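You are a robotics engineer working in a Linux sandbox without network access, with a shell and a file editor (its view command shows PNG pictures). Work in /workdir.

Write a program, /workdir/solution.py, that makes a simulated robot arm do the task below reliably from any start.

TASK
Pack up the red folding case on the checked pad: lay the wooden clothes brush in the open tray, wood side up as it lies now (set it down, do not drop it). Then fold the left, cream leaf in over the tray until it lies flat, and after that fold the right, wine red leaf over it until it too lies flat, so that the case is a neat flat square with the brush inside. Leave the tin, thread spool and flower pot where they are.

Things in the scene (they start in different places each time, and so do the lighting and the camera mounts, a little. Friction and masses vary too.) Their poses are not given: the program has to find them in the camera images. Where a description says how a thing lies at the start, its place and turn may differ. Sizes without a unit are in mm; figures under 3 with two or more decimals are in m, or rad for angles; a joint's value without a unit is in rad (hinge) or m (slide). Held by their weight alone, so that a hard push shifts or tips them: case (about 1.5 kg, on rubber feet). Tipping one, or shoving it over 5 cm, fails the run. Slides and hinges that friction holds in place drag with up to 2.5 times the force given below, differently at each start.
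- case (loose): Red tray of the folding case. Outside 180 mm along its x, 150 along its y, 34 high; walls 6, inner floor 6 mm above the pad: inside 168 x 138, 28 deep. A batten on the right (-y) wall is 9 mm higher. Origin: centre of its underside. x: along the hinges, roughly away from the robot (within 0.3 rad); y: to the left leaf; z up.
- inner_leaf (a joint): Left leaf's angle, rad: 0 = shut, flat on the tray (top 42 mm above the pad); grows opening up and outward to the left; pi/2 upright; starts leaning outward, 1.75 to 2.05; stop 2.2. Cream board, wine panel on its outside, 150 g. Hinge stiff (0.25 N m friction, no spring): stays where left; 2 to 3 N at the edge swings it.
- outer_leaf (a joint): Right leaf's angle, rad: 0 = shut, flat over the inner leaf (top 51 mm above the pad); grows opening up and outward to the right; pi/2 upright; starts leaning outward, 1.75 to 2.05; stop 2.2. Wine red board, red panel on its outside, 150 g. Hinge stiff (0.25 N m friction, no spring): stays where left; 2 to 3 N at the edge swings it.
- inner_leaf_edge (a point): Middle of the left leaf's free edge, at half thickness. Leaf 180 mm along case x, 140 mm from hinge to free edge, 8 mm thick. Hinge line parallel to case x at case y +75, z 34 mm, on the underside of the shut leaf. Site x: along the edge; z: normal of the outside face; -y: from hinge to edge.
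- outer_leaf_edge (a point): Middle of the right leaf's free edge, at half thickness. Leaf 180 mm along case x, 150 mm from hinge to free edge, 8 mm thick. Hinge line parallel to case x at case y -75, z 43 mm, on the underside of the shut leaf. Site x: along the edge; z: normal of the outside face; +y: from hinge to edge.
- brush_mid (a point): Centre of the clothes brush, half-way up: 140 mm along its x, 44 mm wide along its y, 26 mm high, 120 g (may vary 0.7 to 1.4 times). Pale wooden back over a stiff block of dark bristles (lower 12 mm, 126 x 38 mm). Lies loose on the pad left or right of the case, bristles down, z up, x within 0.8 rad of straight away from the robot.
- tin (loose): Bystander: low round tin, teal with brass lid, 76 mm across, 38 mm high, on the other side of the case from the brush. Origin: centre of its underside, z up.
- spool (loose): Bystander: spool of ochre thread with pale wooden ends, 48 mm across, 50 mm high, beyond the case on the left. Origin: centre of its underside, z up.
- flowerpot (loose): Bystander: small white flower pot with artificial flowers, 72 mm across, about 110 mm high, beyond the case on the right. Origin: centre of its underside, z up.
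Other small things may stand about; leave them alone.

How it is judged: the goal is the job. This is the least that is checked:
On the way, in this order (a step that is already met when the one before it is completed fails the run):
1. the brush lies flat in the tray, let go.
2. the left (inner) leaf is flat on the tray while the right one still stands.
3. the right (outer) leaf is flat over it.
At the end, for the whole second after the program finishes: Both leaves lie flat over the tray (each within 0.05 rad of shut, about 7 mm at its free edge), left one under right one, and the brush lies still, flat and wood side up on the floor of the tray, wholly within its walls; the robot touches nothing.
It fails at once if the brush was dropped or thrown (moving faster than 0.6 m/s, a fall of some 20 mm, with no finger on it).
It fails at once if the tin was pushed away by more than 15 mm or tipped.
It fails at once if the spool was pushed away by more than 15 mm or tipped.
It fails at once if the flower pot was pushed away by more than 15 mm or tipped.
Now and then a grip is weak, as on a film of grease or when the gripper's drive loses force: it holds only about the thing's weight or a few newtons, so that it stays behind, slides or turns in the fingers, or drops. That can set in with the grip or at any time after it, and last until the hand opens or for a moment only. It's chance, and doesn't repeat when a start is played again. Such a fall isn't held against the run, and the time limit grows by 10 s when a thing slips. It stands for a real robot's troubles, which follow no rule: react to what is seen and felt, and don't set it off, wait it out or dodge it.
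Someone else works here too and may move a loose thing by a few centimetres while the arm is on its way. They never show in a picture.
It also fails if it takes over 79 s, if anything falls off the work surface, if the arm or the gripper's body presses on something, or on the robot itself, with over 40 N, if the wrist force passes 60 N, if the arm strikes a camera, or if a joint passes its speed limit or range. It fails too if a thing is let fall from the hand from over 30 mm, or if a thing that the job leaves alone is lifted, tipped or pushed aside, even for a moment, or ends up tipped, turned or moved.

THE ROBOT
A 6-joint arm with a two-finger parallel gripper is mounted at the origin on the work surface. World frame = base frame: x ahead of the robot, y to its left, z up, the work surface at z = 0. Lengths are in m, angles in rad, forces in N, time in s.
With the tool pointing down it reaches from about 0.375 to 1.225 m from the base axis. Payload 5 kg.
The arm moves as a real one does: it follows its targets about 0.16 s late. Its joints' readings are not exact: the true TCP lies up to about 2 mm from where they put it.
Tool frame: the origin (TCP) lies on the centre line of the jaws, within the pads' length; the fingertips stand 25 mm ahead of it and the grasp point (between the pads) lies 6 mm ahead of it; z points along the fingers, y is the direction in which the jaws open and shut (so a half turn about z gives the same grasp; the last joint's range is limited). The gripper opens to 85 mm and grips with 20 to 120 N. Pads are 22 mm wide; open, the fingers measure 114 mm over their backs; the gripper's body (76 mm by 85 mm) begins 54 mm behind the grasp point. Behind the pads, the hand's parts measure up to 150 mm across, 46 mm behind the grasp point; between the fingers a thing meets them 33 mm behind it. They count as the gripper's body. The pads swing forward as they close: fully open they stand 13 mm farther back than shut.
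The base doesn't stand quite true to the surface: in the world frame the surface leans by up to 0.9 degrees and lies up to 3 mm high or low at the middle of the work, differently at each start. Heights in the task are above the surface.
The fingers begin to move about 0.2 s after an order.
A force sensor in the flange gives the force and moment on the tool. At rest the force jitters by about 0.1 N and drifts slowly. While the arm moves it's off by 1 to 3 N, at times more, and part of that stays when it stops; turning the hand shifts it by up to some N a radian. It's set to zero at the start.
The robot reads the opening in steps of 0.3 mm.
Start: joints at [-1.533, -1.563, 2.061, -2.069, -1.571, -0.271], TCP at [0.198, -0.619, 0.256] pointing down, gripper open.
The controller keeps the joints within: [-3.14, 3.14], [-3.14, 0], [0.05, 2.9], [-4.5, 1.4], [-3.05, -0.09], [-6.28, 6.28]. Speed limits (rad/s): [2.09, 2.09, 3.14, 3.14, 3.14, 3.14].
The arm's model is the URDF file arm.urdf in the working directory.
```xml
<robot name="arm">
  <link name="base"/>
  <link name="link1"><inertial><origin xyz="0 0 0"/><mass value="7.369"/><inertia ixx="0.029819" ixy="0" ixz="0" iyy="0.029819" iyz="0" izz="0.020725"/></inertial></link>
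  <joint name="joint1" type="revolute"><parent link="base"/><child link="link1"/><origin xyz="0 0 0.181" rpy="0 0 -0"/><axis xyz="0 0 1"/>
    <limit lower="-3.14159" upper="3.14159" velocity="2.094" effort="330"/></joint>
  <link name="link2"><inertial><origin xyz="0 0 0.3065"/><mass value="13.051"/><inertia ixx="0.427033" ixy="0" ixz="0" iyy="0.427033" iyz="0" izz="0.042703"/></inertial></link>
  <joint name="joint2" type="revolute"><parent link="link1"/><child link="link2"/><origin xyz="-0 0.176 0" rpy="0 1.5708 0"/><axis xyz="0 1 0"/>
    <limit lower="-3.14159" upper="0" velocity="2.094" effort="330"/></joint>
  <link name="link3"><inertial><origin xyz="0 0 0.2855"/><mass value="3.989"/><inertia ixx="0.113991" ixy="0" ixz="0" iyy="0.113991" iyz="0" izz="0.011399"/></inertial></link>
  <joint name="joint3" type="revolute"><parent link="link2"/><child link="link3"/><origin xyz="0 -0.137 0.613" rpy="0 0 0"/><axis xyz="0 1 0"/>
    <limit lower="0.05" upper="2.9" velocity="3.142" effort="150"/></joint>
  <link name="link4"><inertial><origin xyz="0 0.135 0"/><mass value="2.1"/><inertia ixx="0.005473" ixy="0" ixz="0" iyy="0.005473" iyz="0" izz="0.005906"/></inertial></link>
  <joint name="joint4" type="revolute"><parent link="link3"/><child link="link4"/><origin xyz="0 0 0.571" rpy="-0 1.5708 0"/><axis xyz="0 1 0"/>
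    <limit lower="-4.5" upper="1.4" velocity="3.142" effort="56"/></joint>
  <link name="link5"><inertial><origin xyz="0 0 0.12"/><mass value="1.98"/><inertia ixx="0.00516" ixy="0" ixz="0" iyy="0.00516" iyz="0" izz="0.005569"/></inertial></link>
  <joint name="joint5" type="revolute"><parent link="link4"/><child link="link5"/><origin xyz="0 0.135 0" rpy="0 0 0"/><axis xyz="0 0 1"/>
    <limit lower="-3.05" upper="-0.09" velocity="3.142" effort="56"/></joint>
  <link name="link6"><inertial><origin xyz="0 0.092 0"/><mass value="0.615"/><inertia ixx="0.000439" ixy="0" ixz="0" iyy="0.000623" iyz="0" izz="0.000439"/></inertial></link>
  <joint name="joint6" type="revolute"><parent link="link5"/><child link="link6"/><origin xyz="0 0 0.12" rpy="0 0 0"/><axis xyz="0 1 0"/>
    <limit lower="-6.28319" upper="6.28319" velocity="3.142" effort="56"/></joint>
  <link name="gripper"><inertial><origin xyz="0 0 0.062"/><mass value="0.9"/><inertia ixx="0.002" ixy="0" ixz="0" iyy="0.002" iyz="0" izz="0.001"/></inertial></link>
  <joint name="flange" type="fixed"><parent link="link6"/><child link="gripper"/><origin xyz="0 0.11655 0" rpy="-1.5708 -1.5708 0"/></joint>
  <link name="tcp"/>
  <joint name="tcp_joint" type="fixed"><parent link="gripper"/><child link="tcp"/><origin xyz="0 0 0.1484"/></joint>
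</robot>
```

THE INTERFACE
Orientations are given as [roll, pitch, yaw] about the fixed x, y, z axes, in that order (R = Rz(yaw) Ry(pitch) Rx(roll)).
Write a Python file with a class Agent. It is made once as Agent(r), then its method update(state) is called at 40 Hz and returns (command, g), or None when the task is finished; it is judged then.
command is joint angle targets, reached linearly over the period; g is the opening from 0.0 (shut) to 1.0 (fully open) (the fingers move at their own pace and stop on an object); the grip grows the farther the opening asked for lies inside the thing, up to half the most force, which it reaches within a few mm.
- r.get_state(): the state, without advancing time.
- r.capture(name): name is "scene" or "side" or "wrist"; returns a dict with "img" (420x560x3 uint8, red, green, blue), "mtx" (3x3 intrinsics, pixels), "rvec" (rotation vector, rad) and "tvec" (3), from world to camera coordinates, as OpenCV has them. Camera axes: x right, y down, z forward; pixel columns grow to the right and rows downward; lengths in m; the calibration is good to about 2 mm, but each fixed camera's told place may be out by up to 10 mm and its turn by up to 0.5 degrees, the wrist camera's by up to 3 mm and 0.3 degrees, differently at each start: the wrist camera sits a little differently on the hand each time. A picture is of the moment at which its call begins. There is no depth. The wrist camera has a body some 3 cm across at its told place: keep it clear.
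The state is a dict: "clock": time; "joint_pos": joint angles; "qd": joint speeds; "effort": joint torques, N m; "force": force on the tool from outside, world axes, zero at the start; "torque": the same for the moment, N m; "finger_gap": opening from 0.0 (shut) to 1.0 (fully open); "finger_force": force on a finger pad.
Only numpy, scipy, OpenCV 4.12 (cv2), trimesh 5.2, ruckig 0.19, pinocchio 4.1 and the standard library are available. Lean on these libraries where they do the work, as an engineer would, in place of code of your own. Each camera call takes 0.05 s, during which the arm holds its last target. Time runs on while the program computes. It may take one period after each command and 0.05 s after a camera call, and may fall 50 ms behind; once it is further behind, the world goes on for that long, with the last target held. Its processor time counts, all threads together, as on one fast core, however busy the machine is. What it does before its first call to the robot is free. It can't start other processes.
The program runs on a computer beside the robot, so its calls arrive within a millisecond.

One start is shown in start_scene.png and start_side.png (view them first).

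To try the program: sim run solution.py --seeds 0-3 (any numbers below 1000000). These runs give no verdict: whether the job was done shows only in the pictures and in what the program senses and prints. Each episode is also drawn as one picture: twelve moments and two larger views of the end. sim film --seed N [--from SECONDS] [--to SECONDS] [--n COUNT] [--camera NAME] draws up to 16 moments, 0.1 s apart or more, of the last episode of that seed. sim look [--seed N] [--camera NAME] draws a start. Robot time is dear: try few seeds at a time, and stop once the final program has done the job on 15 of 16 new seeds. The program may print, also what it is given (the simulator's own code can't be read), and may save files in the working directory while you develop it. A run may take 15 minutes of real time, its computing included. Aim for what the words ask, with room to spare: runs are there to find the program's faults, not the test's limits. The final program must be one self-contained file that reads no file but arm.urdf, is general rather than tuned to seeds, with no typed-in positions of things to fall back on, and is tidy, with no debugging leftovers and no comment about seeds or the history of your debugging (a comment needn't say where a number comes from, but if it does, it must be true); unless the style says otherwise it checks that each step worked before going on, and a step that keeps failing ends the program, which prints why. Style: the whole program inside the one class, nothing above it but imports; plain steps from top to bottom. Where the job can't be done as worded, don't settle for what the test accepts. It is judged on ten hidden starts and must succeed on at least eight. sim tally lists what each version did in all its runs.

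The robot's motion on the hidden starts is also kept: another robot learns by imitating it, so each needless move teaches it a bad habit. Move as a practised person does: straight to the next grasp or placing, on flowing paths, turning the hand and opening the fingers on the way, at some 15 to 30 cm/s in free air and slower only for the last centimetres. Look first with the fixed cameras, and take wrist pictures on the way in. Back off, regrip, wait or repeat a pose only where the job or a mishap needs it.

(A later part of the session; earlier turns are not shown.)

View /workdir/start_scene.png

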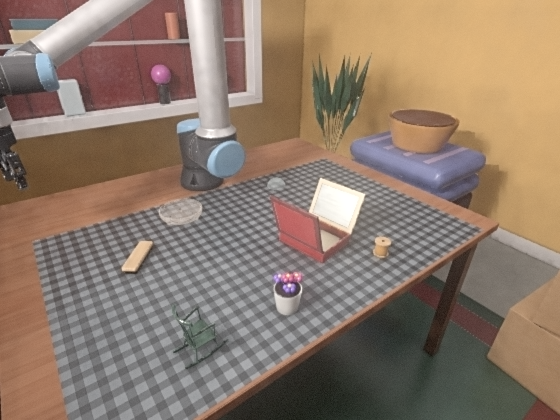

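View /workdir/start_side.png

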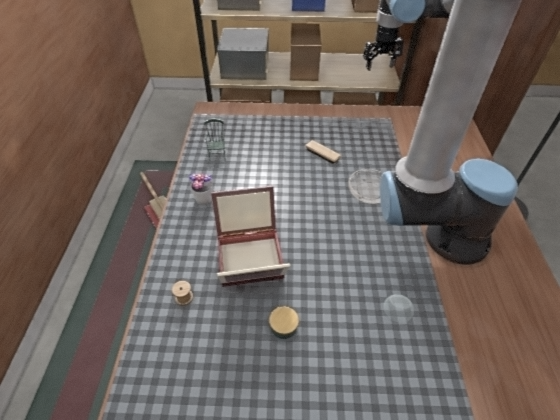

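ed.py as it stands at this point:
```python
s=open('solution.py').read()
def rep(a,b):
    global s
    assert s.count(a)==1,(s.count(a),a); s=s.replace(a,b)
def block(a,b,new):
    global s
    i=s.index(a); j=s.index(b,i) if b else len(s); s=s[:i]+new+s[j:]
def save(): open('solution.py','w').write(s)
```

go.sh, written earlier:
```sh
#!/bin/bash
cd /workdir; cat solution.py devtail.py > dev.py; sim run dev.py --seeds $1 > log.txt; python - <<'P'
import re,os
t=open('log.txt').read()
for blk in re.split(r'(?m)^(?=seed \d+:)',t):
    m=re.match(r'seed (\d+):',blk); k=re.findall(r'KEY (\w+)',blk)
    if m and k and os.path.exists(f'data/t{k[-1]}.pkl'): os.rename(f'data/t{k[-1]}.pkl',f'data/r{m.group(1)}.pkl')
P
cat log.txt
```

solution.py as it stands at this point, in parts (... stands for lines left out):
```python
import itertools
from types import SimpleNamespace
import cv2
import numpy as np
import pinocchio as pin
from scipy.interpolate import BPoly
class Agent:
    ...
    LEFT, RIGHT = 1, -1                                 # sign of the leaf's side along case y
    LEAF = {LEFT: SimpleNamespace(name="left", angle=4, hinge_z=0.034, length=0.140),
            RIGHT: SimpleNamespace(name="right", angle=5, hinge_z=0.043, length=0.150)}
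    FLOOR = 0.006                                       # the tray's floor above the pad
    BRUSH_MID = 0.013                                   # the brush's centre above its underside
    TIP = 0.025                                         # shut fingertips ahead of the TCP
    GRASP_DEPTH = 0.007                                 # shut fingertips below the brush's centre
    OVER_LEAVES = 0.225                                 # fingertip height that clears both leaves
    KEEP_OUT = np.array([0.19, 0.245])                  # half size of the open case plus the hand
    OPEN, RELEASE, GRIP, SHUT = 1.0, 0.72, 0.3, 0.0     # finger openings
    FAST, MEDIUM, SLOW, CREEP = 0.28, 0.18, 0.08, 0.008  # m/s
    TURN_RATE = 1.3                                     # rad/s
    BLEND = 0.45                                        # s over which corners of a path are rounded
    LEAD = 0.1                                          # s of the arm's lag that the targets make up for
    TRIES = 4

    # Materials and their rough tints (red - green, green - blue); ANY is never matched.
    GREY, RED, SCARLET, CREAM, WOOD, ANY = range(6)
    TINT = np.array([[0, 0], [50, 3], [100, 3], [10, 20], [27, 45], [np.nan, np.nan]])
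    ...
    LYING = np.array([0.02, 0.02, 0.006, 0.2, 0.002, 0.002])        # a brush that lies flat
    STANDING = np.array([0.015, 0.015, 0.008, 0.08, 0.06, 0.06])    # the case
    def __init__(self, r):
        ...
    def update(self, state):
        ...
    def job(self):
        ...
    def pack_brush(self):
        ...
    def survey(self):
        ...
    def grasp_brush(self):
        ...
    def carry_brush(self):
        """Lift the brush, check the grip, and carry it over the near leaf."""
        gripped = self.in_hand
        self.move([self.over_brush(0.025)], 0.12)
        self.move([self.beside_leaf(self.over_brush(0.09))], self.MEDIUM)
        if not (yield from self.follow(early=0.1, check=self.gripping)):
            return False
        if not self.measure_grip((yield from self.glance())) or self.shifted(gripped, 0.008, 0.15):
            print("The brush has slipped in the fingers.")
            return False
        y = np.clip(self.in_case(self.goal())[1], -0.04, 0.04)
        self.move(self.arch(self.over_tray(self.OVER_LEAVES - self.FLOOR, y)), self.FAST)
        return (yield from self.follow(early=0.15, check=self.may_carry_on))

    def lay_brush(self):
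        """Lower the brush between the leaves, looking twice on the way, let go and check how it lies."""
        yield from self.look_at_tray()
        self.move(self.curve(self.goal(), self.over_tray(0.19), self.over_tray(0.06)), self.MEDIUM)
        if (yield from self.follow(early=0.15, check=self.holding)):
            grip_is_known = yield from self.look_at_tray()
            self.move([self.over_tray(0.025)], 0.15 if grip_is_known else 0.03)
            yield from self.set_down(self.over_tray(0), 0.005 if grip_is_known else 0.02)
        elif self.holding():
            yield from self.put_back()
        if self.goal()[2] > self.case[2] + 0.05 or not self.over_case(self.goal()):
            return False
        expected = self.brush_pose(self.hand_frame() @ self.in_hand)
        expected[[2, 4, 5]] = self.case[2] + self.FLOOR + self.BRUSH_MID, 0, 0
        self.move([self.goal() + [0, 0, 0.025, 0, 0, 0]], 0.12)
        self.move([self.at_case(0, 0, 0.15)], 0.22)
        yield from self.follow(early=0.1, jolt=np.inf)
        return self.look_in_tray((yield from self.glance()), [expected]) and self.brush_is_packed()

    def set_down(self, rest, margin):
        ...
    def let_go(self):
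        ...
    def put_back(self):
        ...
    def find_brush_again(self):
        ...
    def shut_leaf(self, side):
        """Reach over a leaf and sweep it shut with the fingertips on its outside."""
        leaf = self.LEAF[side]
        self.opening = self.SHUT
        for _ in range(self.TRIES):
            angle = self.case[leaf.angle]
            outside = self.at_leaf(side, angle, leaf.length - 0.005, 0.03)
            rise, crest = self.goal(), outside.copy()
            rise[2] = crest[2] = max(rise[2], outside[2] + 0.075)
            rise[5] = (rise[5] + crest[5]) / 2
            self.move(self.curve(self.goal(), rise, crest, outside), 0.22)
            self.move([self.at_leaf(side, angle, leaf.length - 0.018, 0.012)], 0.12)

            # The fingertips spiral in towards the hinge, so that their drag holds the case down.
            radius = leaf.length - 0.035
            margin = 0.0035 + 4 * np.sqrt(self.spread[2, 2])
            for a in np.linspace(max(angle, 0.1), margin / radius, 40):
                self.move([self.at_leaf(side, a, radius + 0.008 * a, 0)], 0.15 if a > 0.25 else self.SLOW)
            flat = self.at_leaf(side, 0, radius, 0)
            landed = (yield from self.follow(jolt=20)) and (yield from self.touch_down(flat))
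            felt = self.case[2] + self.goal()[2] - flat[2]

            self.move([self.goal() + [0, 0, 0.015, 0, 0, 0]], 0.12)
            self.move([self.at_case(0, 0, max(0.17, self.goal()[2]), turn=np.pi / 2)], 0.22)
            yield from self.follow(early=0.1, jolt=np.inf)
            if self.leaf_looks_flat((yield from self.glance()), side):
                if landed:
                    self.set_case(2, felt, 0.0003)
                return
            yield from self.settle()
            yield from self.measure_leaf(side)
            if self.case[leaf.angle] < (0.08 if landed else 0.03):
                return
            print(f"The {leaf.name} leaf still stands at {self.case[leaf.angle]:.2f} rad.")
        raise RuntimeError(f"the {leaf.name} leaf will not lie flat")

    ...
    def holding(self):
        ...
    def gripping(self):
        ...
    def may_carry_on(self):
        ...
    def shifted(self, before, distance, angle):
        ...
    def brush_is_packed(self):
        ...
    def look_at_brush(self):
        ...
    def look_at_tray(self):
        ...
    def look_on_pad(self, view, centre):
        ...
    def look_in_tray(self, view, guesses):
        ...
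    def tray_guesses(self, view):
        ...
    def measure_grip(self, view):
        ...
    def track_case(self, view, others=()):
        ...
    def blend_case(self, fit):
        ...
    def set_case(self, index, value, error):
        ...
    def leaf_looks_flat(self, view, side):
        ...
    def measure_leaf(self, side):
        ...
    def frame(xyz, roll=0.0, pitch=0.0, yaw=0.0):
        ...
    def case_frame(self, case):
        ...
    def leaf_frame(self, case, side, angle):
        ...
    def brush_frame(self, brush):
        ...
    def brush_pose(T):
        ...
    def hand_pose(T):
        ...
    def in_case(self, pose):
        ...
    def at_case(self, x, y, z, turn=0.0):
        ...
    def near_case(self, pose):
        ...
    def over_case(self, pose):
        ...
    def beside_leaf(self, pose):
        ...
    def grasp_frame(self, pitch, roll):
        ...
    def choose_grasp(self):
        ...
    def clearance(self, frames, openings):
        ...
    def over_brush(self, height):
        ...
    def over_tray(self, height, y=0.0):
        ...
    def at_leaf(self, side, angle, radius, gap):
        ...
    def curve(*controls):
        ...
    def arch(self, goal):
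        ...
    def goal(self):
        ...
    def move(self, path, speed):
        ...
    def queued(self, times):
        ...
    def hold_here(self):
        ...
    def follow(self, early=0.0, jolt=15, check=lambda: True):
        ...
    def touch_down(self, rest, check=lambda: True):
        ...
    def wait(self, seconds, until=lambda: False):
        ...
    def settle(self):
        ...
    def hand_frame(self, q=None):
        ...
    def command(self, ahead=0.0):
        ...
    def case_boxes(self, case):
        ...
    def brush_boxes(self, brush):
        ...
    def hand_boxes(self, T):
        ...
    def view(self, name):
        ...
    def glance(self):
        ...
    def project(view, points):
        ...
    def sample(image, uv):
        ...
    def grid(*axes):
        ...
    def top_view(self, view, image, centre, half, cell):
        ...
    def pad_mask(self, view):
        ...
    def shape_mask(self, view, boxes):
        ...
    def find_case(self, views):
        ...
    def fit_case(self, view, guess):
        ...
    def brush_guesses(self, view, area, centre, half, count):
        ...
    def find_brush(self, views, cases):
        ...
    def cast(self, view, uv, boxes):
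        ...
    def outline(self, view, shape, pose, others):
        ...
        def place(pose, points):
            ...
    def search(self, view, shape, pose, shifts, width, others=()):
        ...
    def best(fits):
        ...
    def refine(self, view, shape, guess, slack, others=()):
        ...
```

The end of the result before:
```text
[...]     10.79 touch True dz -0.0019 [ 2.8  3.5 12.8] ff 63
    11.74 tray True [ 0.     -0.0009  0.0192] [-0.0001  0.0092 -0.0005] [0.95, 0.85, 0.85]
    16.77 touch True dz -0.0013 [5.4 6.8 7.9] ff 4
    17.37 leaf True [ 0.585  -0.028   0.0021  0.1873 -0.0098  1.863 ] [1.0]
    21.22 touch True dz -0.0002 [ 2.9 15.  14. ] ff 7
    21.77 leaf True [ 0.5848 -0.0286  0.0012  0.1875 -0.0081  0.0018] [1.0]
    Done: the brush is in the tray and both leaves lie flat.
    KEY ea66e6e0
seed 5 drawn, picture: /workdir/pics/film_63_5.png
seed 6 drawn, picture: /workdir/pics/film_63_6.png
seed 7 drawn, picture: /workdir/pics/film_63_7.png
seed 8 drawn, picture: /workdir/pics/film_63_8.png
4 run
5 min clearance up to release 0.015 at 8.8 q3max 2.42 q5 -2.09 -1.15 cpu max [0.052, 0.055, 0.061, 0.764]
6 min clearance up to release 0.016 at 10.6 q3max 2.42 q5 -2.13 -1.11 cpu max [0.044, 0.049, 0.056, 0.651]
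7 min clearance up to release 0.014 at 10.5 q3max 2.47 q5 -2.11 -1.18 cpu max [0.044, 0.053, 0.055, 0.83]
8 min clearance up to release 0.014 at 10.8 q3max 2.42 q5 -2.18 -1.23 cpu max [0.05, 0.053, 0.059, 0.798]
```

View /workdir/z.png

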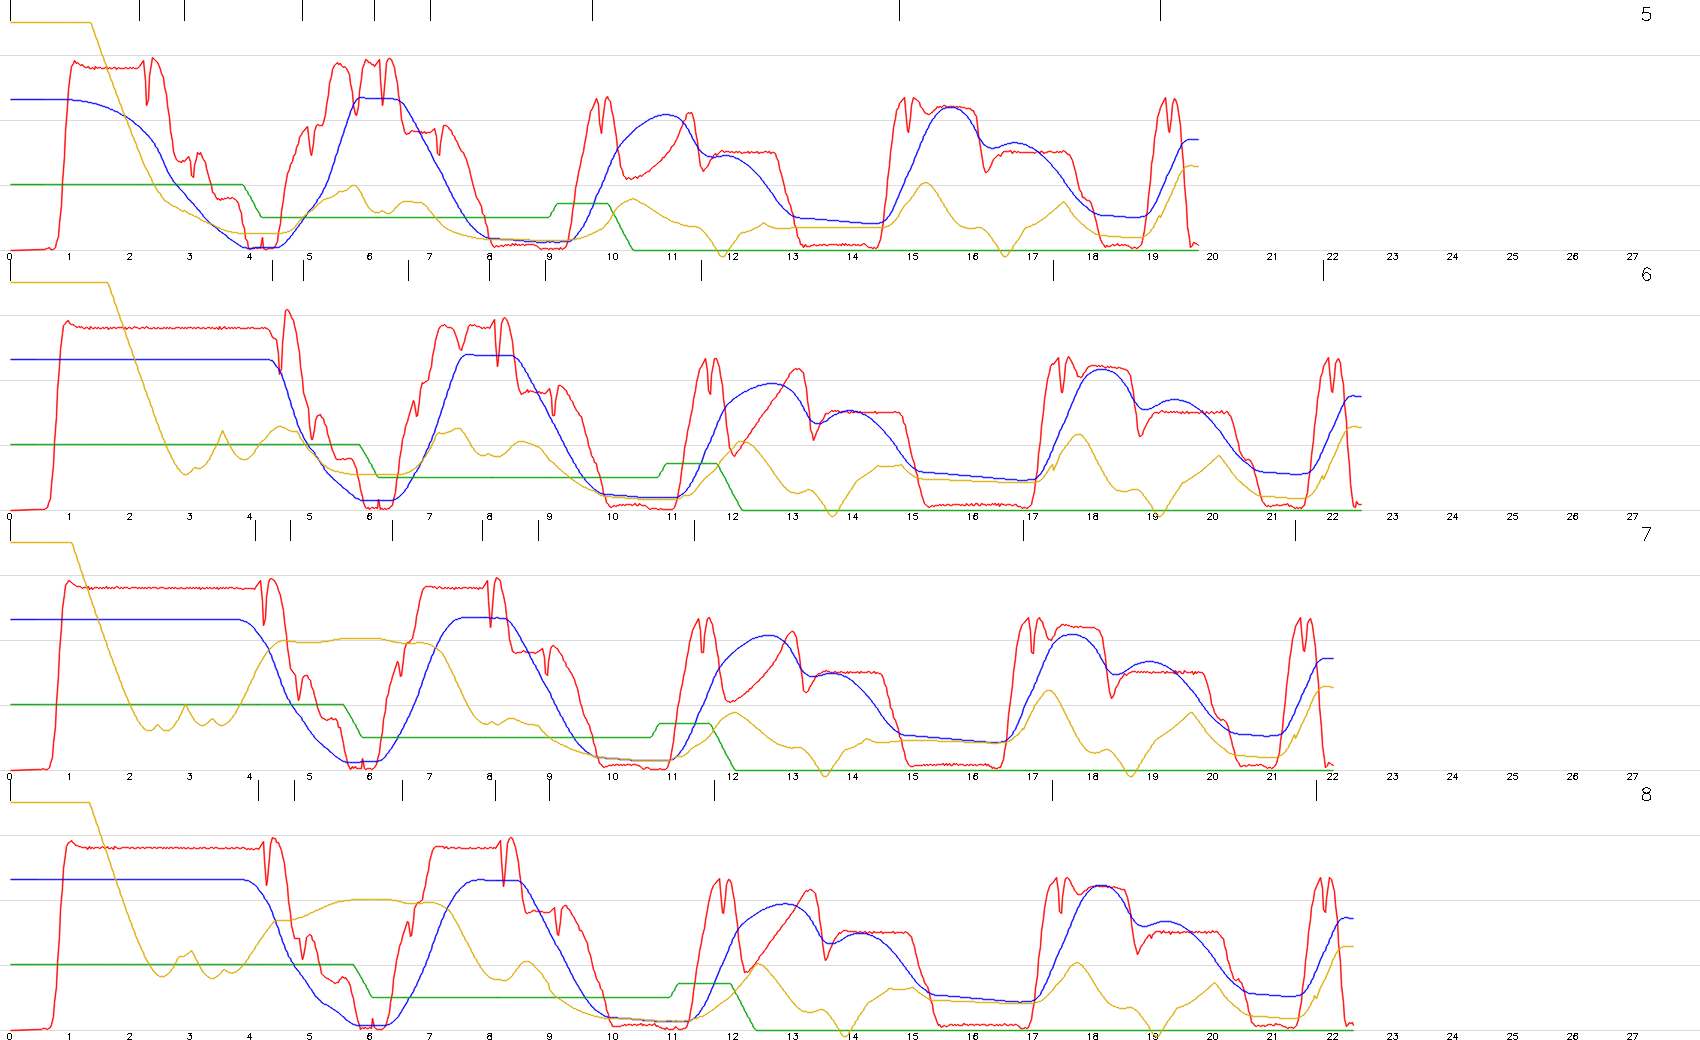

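```bash
cd /workdir; python - <<'E'
from ed import *
rep("TURN_RATE = 1.3 ","TURN_RATE = 1.6 ")
rep("0.0035 + 4 * np.sqrt","0.0035 + 3 * np.sqrt")
rep("follow(early=0.1, check=self.gripping)","follow(early=0.1, jolt=30, check=self.gripping)")
rep('''        self.move([self.at_case(0, 0, 0.15)], 0.22)
''','''        self.move([self.at_case(0, 0, 0.08), self.at_case(0, 0, 0.15, turn=0.5)], 0.2)
''')
save()
E
cat >> devtail.py <<'E'

import os
FAULT = open('/workdir/fault.txt').read().split() if os.path.exists('/workdir/fault.txt') else []
_Dev = Agent
class Agent(_Dev):
    used = None
    def once(s, k):
        if s.used is None: s.used = set()
        if k in FAULT and k not in s.used: s.used.add(k); s.P('FAULT', k); return True
    def may_carry_on(s):
        if s.hand_frame()[2, 3] > .17 and s.once('weakhigh'): return False
        return super().may_carry_on()
    def look_in_tray(s, view, g):
        if s.once('trayblind'): return False
        return super().look_in_tray(view, g)
    def set_down(s, rest, margin):
        if s.over_case(rest) and s.once('onwall'):
            s.hold_here(); rest = rest + np.r_[s.case_frame(s.case)[:3, 0] * .03, 0, 0, 0]
            s.move([rest + [0, 0, .06, 0, 0, 0]], .1); rest = rest + [0, 0, .024, 0, 0, 0]; margin = .01
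        yield from super().set_down(rest, margin)
    def follow(s, early=0., jolt=15, check=lambda: True):
        if jolt == 20 and (s.once('leafL') or s.case[4] < .2 and s.once('leafR')):
            yield from super().follow(early=.9 if s.case[4] > .2 else .3, jolt=jolt); s.hold_here(); return False
        return (yield from super().follow(early, jolt, check))
E
echo "weakhigh trayblind leafL leafR" > fault.txt; ./go.sh 9 | cut -c1-190;  echo "onwall" > fault.txt; ./go.sh 11 | cut -c1-190; rm fault.txt
```

```text
seed 9: ran (38.99 s, 1.44 s of it while the program computed)
  peaks (forces smoothed over 0.04 s; joint_speed as a share of its limit): {'wrist_N': 26.85, 'joint_speed': 0.49}; upsets: ['brush was moved 22 mm at 4.8 s']
  printed:
     0.66 brush [ 0.4875  0.4035  0.0126 -0.2995] grasp [-0.  0.  1.] case [ 0.5586  0.0178 -0.0015  0.1564  1.9963  2.0183] [0.33, 0.6, 0.43, 0.33]
     4.61 brush [ 0.4916  0.3947  0.0117 -0.2846] grasp [-0.  0.  1.] case [ 0.5586  0.0178 -0.0015  0.1564  1.9963  2.0183] [0.99, 0.99]
     5.18 brush [ 0.4737  0.384   0.013  -0.2848] grasp [-0.  0.  1.] case [ 0.5586  0.0178 -0.0015  0.1564  1.9963  2.0183] [0.94, 0.38]
     7.03 in hand True [-0.001   0.0001 -0.0061 -0.0005 -0.0005] case [ 0.5586  0.0178 -0.0015  0.1564  1.9963  2.0183] [0.9, 0.9] tip 0.030
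     7.71 FAULT weakhigh
    The grip is failing.
    11.61 touch True dz 0.0003 [-2.1  2.1  3.3] ff 62
    13.28 brush [ 0.4731  0.383   0.0138 -0.2846] grasp [-0.  0.  1.] case [ 0.5586  0.0178 -0.0015  0.1564  1.9963  2.0183] [0.96, 0.96]
    13.31 brush [ 0.4731  0.3829  0.014  -0.2849] grasp [-0.  0.  1.] case [ 0.5586  0.0178 -0.0015  0.1564  1.9963  2.0183] [0.95, 0.95]
    13.71 brush [ 0.4729  0.3832  0.0128 -0.2851] grasp [-0.  0.  1.] case [ 0.5586  0.0178 -0.0015  0.1564  1.9963  2.0183] [0.94, 0.94]
    15.46 in hand True [-0.0006  0.0002 -0.0064 -0.0006 -0.0005] case [ 0.5586  0.0178 -0.0015  0.1564  1.9963  2.0183] [0.9, 0.9] tip 0.030
    16.88 in hand True [-0.0006  0.0002 -0.006  -0.0022 -0.0005] case [0.5656 0.006  0.0041 0.1827 1.9808 2.019 ] [0.5, 0.91, 0.9, 0.9] tip 0.230
    17.83 in hand True [-0.001   0.0002 -0.0066 -0.0031 -0.0005] case [0.5637 0.0069 0.0041 0.1826 1.9786 2.0215] [0.99, 1.0, 0.87, 0.87] tip 0.151
    19.78 touch True dz -0.0034 [-3.1  6.2  8.4] ff 62
    20.78 FAULT trayblind
    22.28 tray True [ 0.0005 -0.0007  0.0178] [ 0.0011 -0.0093  0.0003] [0.92, 0.92, 0.99, 0.89, 0.94, 0.9, 0.91, 0.99, 0.99, 0.94, 0.92, 0.92]
    22.55 FAULT leafL
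    25.20 leaf False [0.5629 0.0064 0.0022 0.1835 0.     2.0048] [0.42]
    The left leaf still stands at 1.20 rad.
    29.58 touch True dz -0.0008 [-7.3 -2.3  9.1] ff 5
    30.16 leaf True [ 0.5624  0.0065  0.0016  0.1838 -0.0011  2.008 ] [1.0]
    30.16 FAULT leafR
    33.23 leaf False [ 0.5624  0.0065  0.0009  0.1838 -0.0011  0.    ] [0.33]
    The right leaf still stands at 0.54 rad.
    36.52 touch True dz -0.0002 [-8.2  8.   9.9] ff 5
    37.07 leaf True [ 0.5622  0.0065  0.0009  0.1838 -0.0016  0.0043] [0.94]
    Done: the brush is in the tray and both leaves lie flat.
    KEY 67910116
seed 9 drawn, picture: /workdir/pics/film_64_9.png
1 run
seed 11: ran (28.46 s, 0.56 s of it while the program computed)
  peaks (forces smoothed over 0.04 s; joint_speed as a share of its limit): {'wrist_N': 22.16, 'joint_speed': 0.69}
  printed:
     0.55 brush [ 0.4998 -0.265   0.0157  0.1   ] grasp [-0.15  0.    1.  ] case [ 0.5426 -0.0599  0.0002 -0.2735  1.7912  2.0476] [0.43, 0.33, 0.44, 0.36]
     2.08 brush [ 0.4955 -0.251   0.0085  0.1287] grasp [-0.3  0.   1. ] case [ 0.5426 -0.0599  0.0002 -0.2735  1.7912  2.0476] [0.0, 0.0, 0.99, 0.99]
     2.77 brush [ 0.4975 -0.2542  0.0071  0.1174] grasp [-0.3  0.   1. ] case [ 0.532  -0.057   0.0002 -0.268   1.7912  2.0476] [0.24, 0.96, 1.0, 1.0]
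     4.58 in hand True [ 0.0014 -0.0002 -0.0049 -0.001  -0.3006] case [ 0.532  -0.057   0.0002 -0.268   1.7912  2.0476] [0.93, 0.93] tip 0.035
     5.75 in hand True [ 0.0015 -0.     -0.0047 -0.0021 -0.3006] case [ 0.5345 -0.0532 -0.0046 -0.2711  1.7916  2.0393] [0.8, 0.8, 0.88, 0.88] tip 0.233
     6.72 in hand True [ 0.0015 -0.0001 -0.0044 -0.0027 -0.3006] case [ 0.5352 -0.0535 -0.0049 -0.2668  1.8011  2.0302] [0.99, 0.99, 0.93, 0.93] tip 0.145
     6.72 FAULT onwall
     8.80 touch True dz 0.0050 [-1.5  1.4  3.5] ff 61
     9.75 tray True [0.0292 0.0001 0.0218] [ 0.0003  0.0156 -0.    ] [0.78, 0.72, 0.72]
    11.30 tray True [ 0.0279 -0.0009  0.0341] [ 0.0025 -0.2379  0.0004] [0.91, 0.91, 0.86, 0.97, 0.84, 0.96, 0.97, 0.37, 0.83, 0.77, 0.96, 0.96]
    11.51 brush [ 0.5623 -0.0623  0.0308 -0.2643] grasp [-0.   0.   0.8] case [ 0.5356 -0.0541 -0.0034 -0.2667  1.8091  2.0269] [0.83, 0.77, 0.96, 0.96]
    11.91 tray True [ 0.0292 -0.0009  0.0345] [ 0.0002 -0.2344  0.0008] [0.89, 0.89, 0.96, 0.94, 0.94]
    11.91 brush [ 0.5642 -0.0629  0.031  -0.267 ] grasp [-0.   0.   0.8] case [ 0.5363 -0.0543 -0.0034 -0.2672  1.8087  2.0256] [0.89, 0.96, 0.94, 0.94]
    12.48 tray True [ 0.0266 -0.0003  0.0321] [ 0.0029 -0.2437 -0.0002] [0.88, 0.88, 0.97, 0.97, 0.97]
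    12.48 brush [ 0.5619 -0.0617  0.0283 -0.2656] grasp [-0.   0.   0.8] case [ 0.5364 -0.0543 -0.0038 -0.2685  1.8109  2.0265] [0.88, 0.97, 0.97, 0.97]
    14.03 in hand True [ 0.0003 -0.0003 -0.0081 -0.0024  0.2438] case [ 0.5364 -0.0543 -0.0038 -0.2685  1.8109  2.0265] [0.93, 0.89] tip 0.045
    14.51 in hand True [ 0.0003 -0.0002 -0.009  -0.003   0.2438] case [ 0.5363 -0.0544 -0.0037 -0.2688  1.8107  2.0257] [0.92, 0.92, 1.0, 0.96] tip 0.139
    15.38 in hand True [ 0.     -0.0002 -0.0086 -0.0035  0.2438] case [ 0.5364 -0.0542 -0.0036 -0.2689  1.8099  2.026 ] [0.98, 0.98, 0.91, 0.91] tip 0.143
    16.86 touch True dz 0.0004 [-0.  1.  4.] ff 61
    17.86 tray True [ 0.001  -0.0008  0.0211] [ 0.0048  0.0068 -0.0007] [0.93, 0.79, 0.79]
    21.38 touch True dz 0.0020 [-2.1  0.8 12.4] ff 6
    21.96 leaf True [ 0.5366 -0.0545 -0.0032 -0.2689  0.0072  2.024 ] [0.98]
    25.98 touch True dz -0.0001 [ 0.1  7.2 10.4] ff 5
    26.53 leaf True [ 0.5368 -0.0547 -0.0013 -0.269   0.0076 -0.0033] [1.0]
    Done: the brush is in the tray and both leaves lie flat.
    KEY 633ed26d
seed 11 drawn, picture: /workdir/pics/film_65_11.png
1 run
```

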